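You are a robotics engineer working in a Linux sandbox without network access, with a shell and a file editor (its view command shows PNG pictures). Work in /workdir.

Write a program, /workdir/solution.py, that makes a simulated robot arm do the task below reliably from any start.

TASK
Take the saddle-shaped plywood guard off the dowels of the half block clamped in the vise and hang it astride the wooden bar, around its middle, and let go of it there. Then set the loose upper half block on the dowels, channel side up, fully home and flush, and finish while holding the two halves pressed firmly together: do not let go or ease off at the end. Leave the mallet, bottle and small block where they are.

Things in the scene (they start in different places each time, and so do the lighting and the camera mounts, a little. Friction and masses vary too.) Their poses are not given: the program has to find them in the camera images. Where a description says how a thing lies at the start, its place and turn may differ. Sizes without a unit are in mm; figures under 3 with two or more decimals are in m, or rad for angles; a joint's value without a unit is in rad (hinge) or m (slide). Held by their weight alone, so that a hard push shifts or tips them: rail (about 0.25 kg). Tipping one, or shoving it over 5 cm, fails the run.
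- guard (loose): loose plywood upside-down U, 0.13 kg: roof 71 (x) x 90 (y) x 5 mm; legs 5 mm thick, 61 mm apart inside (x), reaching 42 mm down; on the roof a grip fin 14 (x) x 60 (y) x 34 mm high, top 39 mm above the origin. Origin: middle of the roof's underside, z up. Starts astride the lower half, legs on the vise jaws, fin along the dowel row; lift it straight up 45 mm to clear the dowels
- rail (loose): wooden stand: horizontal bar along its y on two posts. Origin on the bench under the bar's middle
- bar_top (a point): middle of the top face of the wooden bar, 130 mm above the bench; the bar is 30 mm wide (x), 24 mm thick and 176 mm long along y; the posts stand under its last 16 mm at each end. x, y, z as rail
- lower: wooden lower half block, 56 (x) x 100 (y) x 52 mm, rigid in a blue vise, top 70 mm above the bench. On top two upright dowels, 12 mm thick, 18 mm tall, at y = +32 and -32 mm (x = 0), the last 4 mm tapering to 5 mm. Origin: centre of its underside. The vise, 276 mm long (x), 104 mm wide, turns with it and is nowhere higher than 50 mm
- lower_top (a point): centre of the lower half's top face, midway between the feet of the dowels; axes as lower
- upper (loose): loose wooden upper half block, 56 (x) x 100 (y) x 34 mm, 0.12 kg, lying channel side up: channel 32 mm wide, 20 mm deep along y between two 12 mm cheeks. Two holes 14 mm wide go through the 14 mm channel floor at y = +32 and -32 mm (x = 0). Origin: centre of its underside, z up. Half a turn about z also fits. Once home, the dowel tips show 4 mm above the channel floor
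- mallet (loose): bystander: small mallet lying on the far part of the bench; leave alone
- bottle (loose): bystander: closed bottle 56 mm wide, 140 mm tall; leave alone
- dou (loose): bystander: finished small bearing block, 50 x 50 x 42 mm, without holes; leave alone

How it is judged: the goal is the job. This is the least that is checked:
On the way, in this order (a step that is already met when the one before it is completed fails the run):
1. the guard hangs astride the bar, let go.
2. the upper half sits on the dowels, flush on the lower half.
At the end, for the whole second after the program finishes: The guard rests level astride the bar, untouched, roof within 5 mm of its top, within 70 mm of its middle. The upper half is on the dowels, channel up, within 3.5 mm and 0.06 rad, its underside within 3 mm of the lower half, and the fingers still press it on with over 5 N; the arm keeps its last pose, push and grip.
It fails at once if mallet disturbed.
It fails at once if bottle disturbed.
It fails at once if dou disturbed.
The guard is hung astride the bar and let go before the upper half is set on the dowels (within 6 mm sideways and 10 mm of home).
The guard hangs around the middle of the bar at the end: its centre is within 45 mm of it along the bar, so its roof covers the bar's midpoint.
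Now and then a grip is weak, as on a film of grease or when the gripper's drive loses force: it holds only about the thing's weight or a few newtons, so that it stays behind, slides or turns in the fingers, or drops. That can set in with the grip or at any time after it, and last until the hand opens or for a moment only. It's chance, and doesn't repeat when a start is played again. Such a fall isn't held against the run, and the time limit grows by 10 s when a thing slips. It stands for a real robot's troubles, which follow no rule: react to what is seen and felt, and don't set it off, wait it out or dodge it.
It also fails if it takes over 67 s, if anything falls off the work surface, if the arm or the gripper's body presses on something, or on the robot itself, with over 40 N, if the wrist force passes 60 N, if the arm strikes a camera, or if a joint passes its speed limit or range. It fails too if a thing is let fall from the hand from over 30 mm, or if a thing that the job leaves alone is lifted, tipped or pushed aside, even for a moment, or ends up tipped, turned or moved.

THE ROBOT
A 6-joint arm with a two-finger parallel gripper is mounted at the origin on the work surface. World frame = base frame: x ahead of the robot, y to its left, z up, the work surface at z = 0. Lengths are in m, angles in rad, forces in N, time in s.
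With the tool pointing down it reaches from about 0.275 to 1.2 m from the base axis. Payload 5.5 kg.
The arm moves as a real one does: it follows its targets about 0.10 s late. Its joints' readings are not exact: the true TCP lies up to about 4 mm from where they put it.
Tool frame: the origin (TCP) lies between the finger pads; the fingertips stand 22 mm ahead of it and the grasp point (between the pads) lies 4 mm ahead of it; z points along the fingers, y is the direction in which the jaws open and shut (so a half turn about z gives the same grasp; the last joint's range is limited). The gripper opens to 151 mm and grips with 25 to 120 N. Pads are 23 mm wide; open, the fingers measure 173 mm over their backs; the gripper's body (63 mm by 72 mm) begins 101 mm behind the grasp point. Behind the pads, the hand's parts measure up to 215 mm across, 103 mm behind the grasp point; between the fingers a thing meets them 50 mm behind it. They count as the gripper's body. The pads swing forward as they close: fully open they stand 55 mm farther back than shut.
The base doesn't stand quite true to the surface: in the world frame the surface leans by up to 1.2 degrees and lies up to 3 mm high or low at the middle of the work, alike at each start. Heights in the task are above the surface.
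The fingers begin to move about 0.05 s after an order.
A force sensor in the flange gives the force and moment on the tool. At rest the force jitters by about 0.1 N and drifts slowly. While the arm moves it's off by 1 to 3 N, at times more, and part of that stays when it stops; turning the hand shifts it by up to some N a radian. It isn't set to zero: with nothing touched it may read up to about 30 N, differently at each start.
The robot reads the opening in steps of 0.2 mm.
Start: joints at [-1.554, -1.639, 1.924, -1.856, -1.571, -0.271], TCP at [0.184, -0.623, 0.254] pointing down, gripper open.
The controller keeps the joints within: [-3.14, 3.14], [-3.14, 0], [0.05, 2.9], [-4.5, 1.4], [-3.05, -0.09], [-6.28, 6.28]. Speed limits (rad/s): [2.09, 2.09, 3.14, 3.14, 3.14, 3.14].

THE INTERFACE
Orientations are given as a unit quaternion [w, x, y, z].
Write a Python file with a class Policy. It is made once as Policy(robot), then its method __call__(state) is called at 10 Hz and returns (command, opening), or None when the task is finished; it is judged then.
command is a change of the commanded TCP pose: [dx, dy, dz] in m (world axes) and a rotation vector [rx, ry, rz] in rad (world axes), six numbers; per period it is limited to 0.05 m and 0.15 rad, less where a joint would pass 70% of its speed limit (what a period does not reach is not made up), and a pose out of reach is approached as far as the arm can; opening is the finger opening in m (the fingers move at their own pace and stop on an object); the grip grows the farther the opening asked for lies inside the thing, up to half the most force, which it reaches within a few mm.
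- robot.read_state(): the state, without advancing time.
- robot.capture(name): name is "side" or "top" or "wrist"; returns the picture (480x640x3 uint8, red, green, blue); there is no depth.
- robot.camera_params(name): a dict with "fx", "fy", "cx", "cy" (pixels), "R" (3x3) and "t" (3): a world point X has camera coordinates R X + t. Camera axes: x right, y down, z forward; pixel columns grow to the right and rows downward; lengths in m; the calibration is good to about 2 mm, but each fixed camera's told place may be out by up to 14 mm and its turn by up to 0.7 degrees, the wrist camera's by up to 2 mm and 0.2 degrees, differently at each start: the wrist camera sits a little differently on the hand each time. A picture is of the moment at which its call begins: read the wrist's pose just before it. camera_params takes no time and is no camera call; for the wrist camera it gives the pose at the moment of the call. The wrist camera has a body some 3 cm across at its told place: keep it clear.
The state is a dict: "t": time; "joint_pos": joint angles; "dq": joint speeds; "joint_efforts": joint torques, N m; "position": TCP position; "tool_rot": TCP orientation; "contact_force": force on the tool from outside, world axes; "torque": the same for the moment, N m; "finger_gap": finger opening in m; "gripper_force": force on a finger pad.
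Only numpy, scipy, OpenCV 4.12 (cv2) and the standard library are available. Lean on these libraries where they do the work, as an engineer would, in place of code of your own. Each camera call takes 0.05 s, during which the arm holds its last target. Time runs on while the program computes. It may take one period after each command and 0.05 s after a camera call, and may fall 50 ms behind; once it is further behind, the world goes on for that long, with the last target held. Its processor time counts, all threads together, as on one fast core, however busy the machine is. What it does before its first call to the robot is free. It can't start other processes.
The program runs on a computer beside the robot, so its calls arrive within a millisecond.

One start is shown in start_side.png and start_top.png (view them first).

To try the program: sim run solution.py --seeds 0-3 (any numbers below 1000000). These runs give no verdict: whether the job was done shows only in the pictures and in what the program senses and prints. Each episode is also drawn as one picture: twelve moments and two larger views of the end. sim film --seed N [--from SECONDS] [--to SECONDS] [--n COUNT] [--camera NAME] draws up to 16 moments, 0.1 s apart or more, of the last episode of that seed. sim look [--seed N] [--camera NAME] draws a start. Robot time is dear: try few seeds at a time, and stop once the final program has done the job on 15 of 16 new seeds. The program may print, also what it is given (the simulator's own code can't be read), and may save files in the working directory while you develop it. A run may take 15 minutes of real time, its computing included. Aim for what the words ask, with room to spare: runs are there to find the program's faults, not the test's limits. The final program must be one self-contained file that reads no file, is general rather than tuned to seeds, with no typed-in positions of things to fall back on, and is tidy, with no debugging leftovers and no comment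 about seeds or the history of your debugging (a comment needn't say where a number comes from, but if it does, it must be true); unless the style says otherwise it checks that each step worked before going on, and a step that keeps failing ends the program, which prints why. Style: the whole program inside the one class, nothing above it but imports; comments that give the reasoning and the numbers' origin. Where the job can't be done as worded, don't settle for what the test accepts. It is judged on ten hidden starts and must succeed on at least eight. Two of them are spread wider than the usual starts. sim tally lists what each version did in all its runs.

View /workdir/start_side.png

View /workdir/start_top.png

```bash
cd /workdir; ls -la; sim --help; nproc; python3 -V
```

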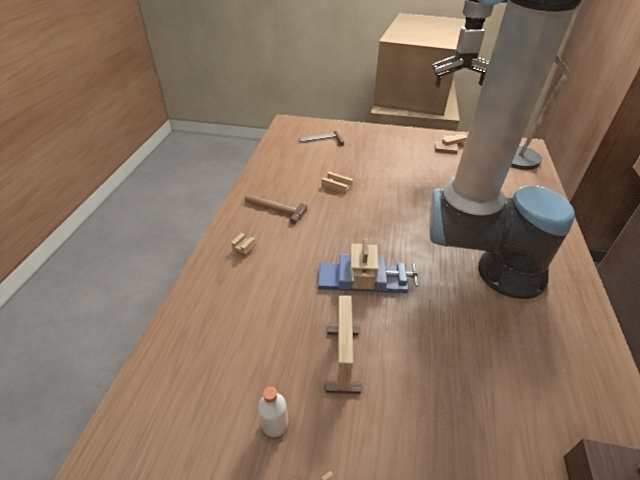

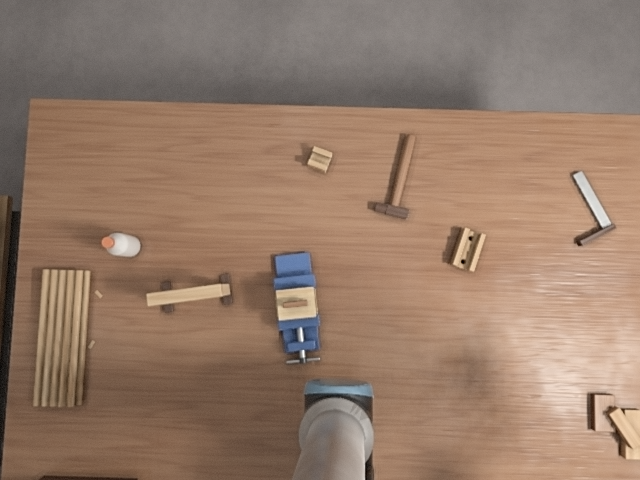

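```text
total 740
drwxr-xr-x  3 agent agent   4096 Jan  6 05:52 .
drwxr-xr-x 23 root  root    4096 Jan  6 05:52 ..
drwxr-xr-x  2 agent agent   4096 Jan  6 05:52 pics
-rw-r--r--  1 agent agent 372400 Jan  1  1970 start_side.png
-rw-r--r--  1 agent agent 371161 Jan  1  1970 start_top.png
usage: sim [-h] {run,look,film,tally} ...

positional arguments:
  {run,look,film,tally}

options:
  -h, --help            show this help message and exit
4
Python 3.13.15
```

```bash
cd /workdir; sim run --help; sim look --help; sim film --help; sim tally; ls pics; for s in 1 2 3 4 5 6; do sim look --seed $s --camera top; done; ls pics
```

```text
usage: sim run [-h] [--seeds SEEDS] [--film] program

positional arguments:
  program

options:
  -h, --help     show this help message and exit
  --seeds SEEDS
  --film
usage: sim look [-h] [--seed SEED] [--camera CAMERA]

options:
  -h, --help       show this help message and exit
  --seed SEED
  --camera CAMERA
usage: sim film [-h] [--seed SEED] [--from START] [--to STOP] [--n N]
                [--camera CAMERA]

options:
  -h, --help       show this help message and exit
  --seed SEED
  --from START
  --to STOP
  --n N
  --camera CAMERA
no runs yet
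picture: /workdir/pics/look_1.png
picture: /workdir/pics/look_2.png
picture: /workdir/pics/look_3.png
picture: /workdir/pics/look_4.png
picture: /workdir/pics/look_5.png
picture: /workdir/pics/look_6.png
look_1.png
look_2.png
look_3.png
look_4.png
look_5.png
look_6.png
```

```bash
cd /workdir; for s in 7 8 9 10 11 12; do sim look --seed $s --camera top >/dev/null; done; python3 -c "
import cv2,numpy as np
ims=[cv2.imread(f'pics/look_{i}.png') for i in range(1,13)]
print(ims[0].shape)
cv2.imwrite('m.png',np.vstack([np.hstack(ims[i:i+3]) for i in range(0,12,3)]))"
```

View /workdir/m.png

```text
(480, 640, 3)
```

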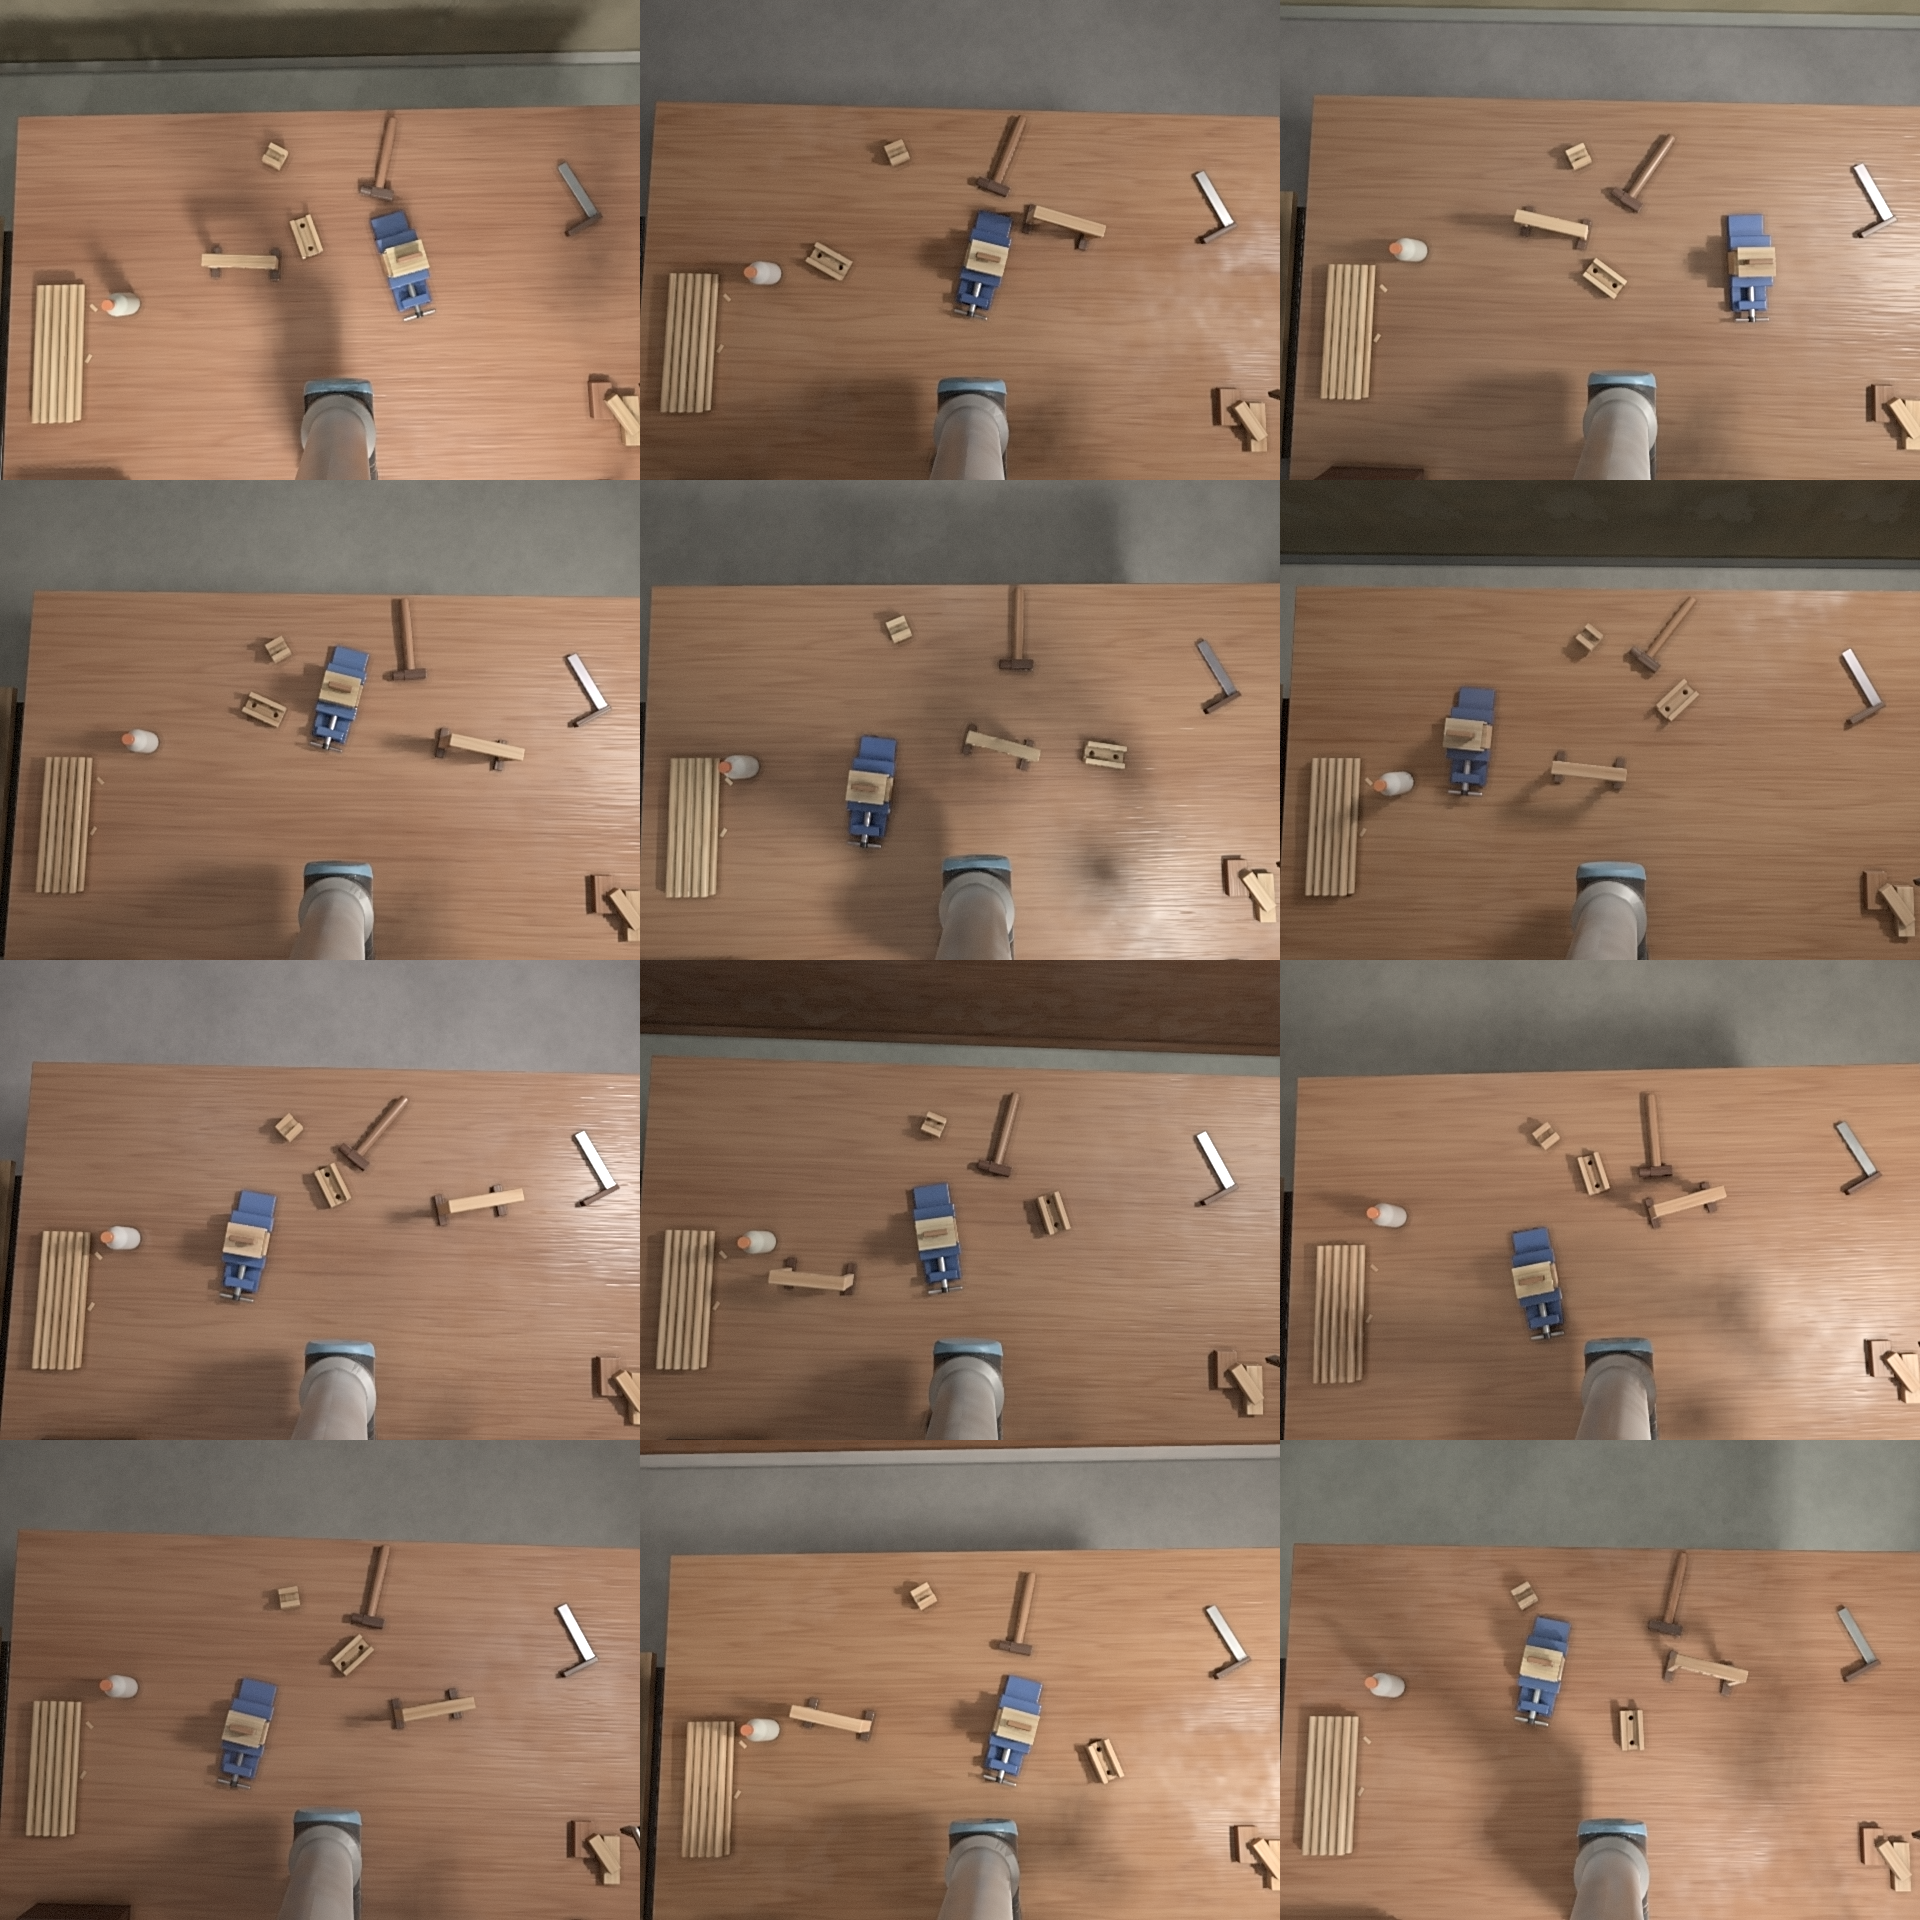

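```bash
cd /workdir; mkdir -p d; cat > probe.py <<'E'
import numpy as np, cv2, pickle, time
from scipy.spatial.transform import Rotation as Ro
np.set_printoptions(precision=4,suppress=True)
class Policy:
    def __init__(s,r):
        s.r=r; s.g=s.run()
    def __call__(s,st):
        s.st=st
        return next(s.g,None)
    def run(s):
        r=s.r; print(s.st)
        out={}
        for n in ('top','side','wrist'):
            p=r.camera_params(n); out[n]=(r.capture(n),p); print(n,p, -np.array(p['R']).T@p['t'])
        q=s.st['tool_rot']; R=Ro.from_quat(q,scalar_first=True).as_matrix(); print(R)
        p=r.camera_params('wrist'); 
        print('cam in tool',R.T@(-np.array(p['R']).T@p['t']-s.st['position']),R.T@np.array(p['R']).T)
        pickle.dump(out,open('d/probe.pkl','wb'))
        cv2.imwrite('d/w0.png',out['wrist'][0][...,::-1])
        for o in (0.15,0.1,0.06,0.014,0.0):
            for i in range(10):
                yield np.zeros(6),o
                print(round(s.st['t'],2),s.st['finger_gap'],s.st['gripper_force'],s.st['position'],s.st['contact_force'])
            cv2.imwrite(f'd/w_{o}.png',r.capture('wrist')[...,::-1])
E
sim run probe.py --seeds 0; python3 -c "
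import cv2,numpy as np
ims=[cv2.imread(f'd/w_{i}.png') for i in (0.15,0.1,0.06,0.014)]
cv2.imwrite('m.png',np.vstack([np.hstack(ims[i:i+2]) for i in range(0,4,2)]))"
```

View /workdir/m.png

```text
seed 0: ran (6.7 s)
  peaks (forces smoothed over 0.04 s; joint_speed as a share of its limit): {'wrist_N': 0.26, 'joint_speed': 0.0}
  printed:
    {'t': 0.0, 'joint_pos': array([-1.554 , -1.6387,  1.9242, -1.8563, -1.5708, -0.271 ]), 'dq': array([ 0.001 , -0.0005, -0.0023, -0.0002, -0.0017, -0.0001]), 'joint_efforts': array([ -0.6829, -39.4955, -47.2777,  -4.5507,  -0.0324,   0.0035]), 'position': array([ 0.1845, -0.6233,  0.254 ]), 'tool_rot': array([ 0.    ,  0.8012, -0.5984, -0.    ]), 'contact_force': array([  3.7173,   6.8247, -11.411 ]), 'torque': array([ 0.2303, -0.0167,  0.0658]), 'gripper_force': 0.0, 'finger_gap': 0.150815}
    top {'fx': 478.2751731418039, 'fy': 478.2751731418039, 'cx': 315.33856316326876, 'cy': 240.78803275903027, 'R': array([[-0.013 , -0.9999, -0.0058],
           [-0.9951,  0.0135, -0.0976],
           [ 0.0977,  0.0045, -0.9952]]), 't': array([0.0493, 0.5913, 1.1872])} [0.4731 0.0359 1.2395]
    side {'fx': 410.1538022481769, 'fy': 410.1538022481769, 'cx': 319.9977551783299, 'cy': 232.25774351405204, 'R': array([[-0.9716, -0.2367,  0.0074],
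           [-0.1623,  0.6427, -0.7487],
           [ 0.1724, -0.7286, -0.6629]]), 't': array([0.5734, 0.1337, 1.1358])} [0.3829 0.8773 0.8487]
    wrist {'fx': 535.7408770032157, 'fy': 535.7408770032157, 'cx': 321.45743259181626, 'cy': 237.1752495677781, 'R': array([[-0.9586, -0.2848, -0.0003],
           [-0.2687,  0.9042,  0.332 ],
           [-0.0942,  0.3183, -0.9433]]), 't': array([0.0122, 0.5458, 0.6756])} [ 0.222  -0.7051  0.4561]
    [[ 0.2838 -0.9589 -0.    ]
     [-0.9589 -0.2838 -0.    ]
     [ 0.      0.     -1.    ]]
    cam in tool [ 0.0891 -0.0127 -0.2021] [[ 0.001  -0.9433 -0.332 ]
     [ 1.      0.001   0.    ]
     [ 0.0003 -0.332   0.9433]]
    0.25 0.149947 0.0 [ 0.1845 -0.6233  0.254 ] [  3.5942   6.5914 -11.4169]
    0.35 0.149947 0.0 [ 0.1845 -0.6233  0.254 ] [  3.825    7.0575 -11.3316]
    0.45 0.149947 0.0 [ 0.1845 -0.6233  0.254 ] [  3.8683   6.724  -11.2521]
    0.55 0.149947 0.0 [ 0.1845 -0.6233  0.254 ] [  3.6536   6.5602 -11.5001]
    0.65 0.149947 0.0 [ 0.1845 -0.6233  0.254 ] [  3.6876   6.7817 -11.2797]
    0.75 0.149947 0.0 [ 0.1845 -0.6233  0.254 ] [  3.8857   6.8644 -11.0593]
    0.85 0.149947 0.0 [ 0.1845 -0.6233  0.254 ] [  3.7024   6.7283 -11.3459]
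    0.95 0.149947 0.0 [ 0.1845 -0.6233  0.254 ] [  3.692    6.5197 -11.2743]
    1.05 0.149947 0.0 [ 0.1845 -0.6233  0.254 ] [  3.5923   6.5989 -11.4934]
    1.15 0.149947 0.0 [ 0.1845 -0.6233  0.254 ] [  3.7651   6.7868 -11.4464]
    1.3 0.14539 0.0 [ 0.1845 -0.6233  0.254 ] [  3.7892   6.7028 -11.3347]
    1.4 0.133021 0.0 [ 0.1845 -0.6233  0.254 ] [  3.827    6.8644 -11.4778]
    1.5 0.11717999999999999 0.0 [ 0.1845 -0.6233  0.254 ] [  3.5675   6.783  -11.4172]
    1.6 0.10047099999999999 0.0 [ 0.1845 -0.6233  0.254 ] [  3.6887   7.1041 -11.7689]
    1.7 0.100037 0.0 [ 0.1845 -0.6233  0.254 ] [  3.9083   6.7182 -11.473 ]
    1.8 0.100037 0.0 [ 0.1845 -0.6233  0.254 ] [  3.9061   6.8169 -11.4031]
    1.9 0.100037 0.0 [ 0.1845 -0.6233  0.254 ] [  3.9107   7.0998 -11.4203]
    2.0 0.100037 0.0 [ 0.1845 -0.6233  0.254 ] [  3.7959   6.635  -11.2128]
    2.1 0.100037 0.0 [ 0.1845 -0.6233  0.254 ] [  3.8499   6.7672 -11.4137]
    2.2 0.100037 0.0 [ 0.1845 -0.6233  0.254 ] [  3.6559   6.8716 -11.4842]
    2.35 0.093744 0.0 [ 0.1845 -0.6233  0.254 ] [  3.8637   6.6063 -11.4858]
    2.45 0.07768599999999999 0.0 [ 0.1845 -0.6233  0.254 ] [  3.7421   6.9577 -11.7546]
    2.55 0.061627999999999995 0.0 [ 0.1845 -0.6233  0.254 ] [  3.83     6.7323 -11.8352]
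    2.65 0.060108999999999996 0.0 [ 0.1845 -0.6233  0.254 ] [  4.0625   6.9051 -11.5864]
    2.75 0.059891999999999994 0.0 [ 0.1845 -0.6233  0.254 ] [  3.5782   6.8529 -11.4272]
    2.85 0.059891999999999994 0.0 [ 0.1845 -0.6233  0.254 ] [  3.6678   6.7674 -11.546 ]
    2.95 0.059891999999999994 0.0 [ 0.1845 -0.6233  0.254 ] [  3.7889   6.8868 -11.5804]
    3.05 0.059891999999999994 0.0 [ 0.1845 -0.6233  0.254 ] [  3.9544   6.7956 -11.5473]
    3.15 0.059891999999999994 0.0 [ 0.1845 -0.6233  0.254 ] [  4.0002   6.7995 -11.8197]
    3.25 0.059891999999999994 0.0 [ 0.1845 -0.6233  0.254 ] [  3.9652   6.7509 -11.3901]
    3.4 0.053598999999999994 0.0 [ 0.1845 -0.6233  0.254 ] [  3.919    6.8016 -11.6242]
    3.5 0.037758 0.0 [ 0.1845 -0.6233  0.254 ] [  3.965    6.9393 -11.5379]
    3.6 0.0217 0.0 [ 0.1845 -0.6233  0.254 ] [  3.7036   6.8663 -11.5516]
    3.7 0.014105 0.0 [ 0.1845 -0.6233  0.254 ] [  3.8072   6.9131 -11.5064]
    3.8 0.014105 0.0 [ 0.1845 -0.6233  0.254 ] [  3.841    6.8514 -11.5811]
    3.9 0.014105 0.0 [ 0.1845 -0.6233  0.254 ] [  3.8884   6.6213 -11.5834]
    4.0 0.014105 0.0 [ 0.1845 -0.6233  0.254 ] [  3.6376   6.9676 -11.641 ]
    4.1 0.014105 0.0 [ 0.1845 -0.6233  0.254 ] [  3.7682   6.674  -11.4973]
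    4.2 0.014105 0.0 [ 0.1845 -0.6233  0.254 ] [  3.7978   6.9182 -11.3667]
    4.3 0.014105 0.0 [ 0.1845 -0.6233  0.254 ] [  3.8343   6.8706 -11.381 ]
    4.45 0.007594999999999999 0.0 [ 0.1845 -0.6233  0.254 ] [  3.8537   6.9646 -11.497 ]
    4.55 0.0 0.0 [ 0.1845 -0.6233  0.254 ] [  3.9144   6.9829 -11.2884]
    4.65 0.0 0.0 [ 0.1845 -0.6233  0.254 ] [  3.9954   7.0832 -11.4734]
    4.75 0.0 0.0 [ 0.1845 -0.6233  0.254 ] [  3.9178   6.6735 -11.1948]
    4.85 0.0 0.0 [ 0.1845 -0.6233  0.254 ] [  3.8943   6.6449 -11.5465]
    4.95 -0.0 0.0 [ 0.1845 -0.6233  0.254 ] [  3.9452   7.0088 -11.4978]
    5.05 0.0 0.0 [ 0.1845 -0.6233  0.254 ] [  3.6291   6.8265 -11.3308]
    5.15 -0.0 0.0 [ 0.1845 -0.6233  0.254 ] [  3.7423   6.9212 -11.5177]
    5.25 -0.0 0.0 [ 0.1845 -0.6233  0.254 ] [  3.6545   6.5556 -11.4977]
    5.35 0.0 0.0 [ 0.1845 -0.6233  0.254 ] [  4.0026   7.1259 -11.0999]
seed 0 drawn, picture: /workdir/pics/film_1_0.png
1 run
```

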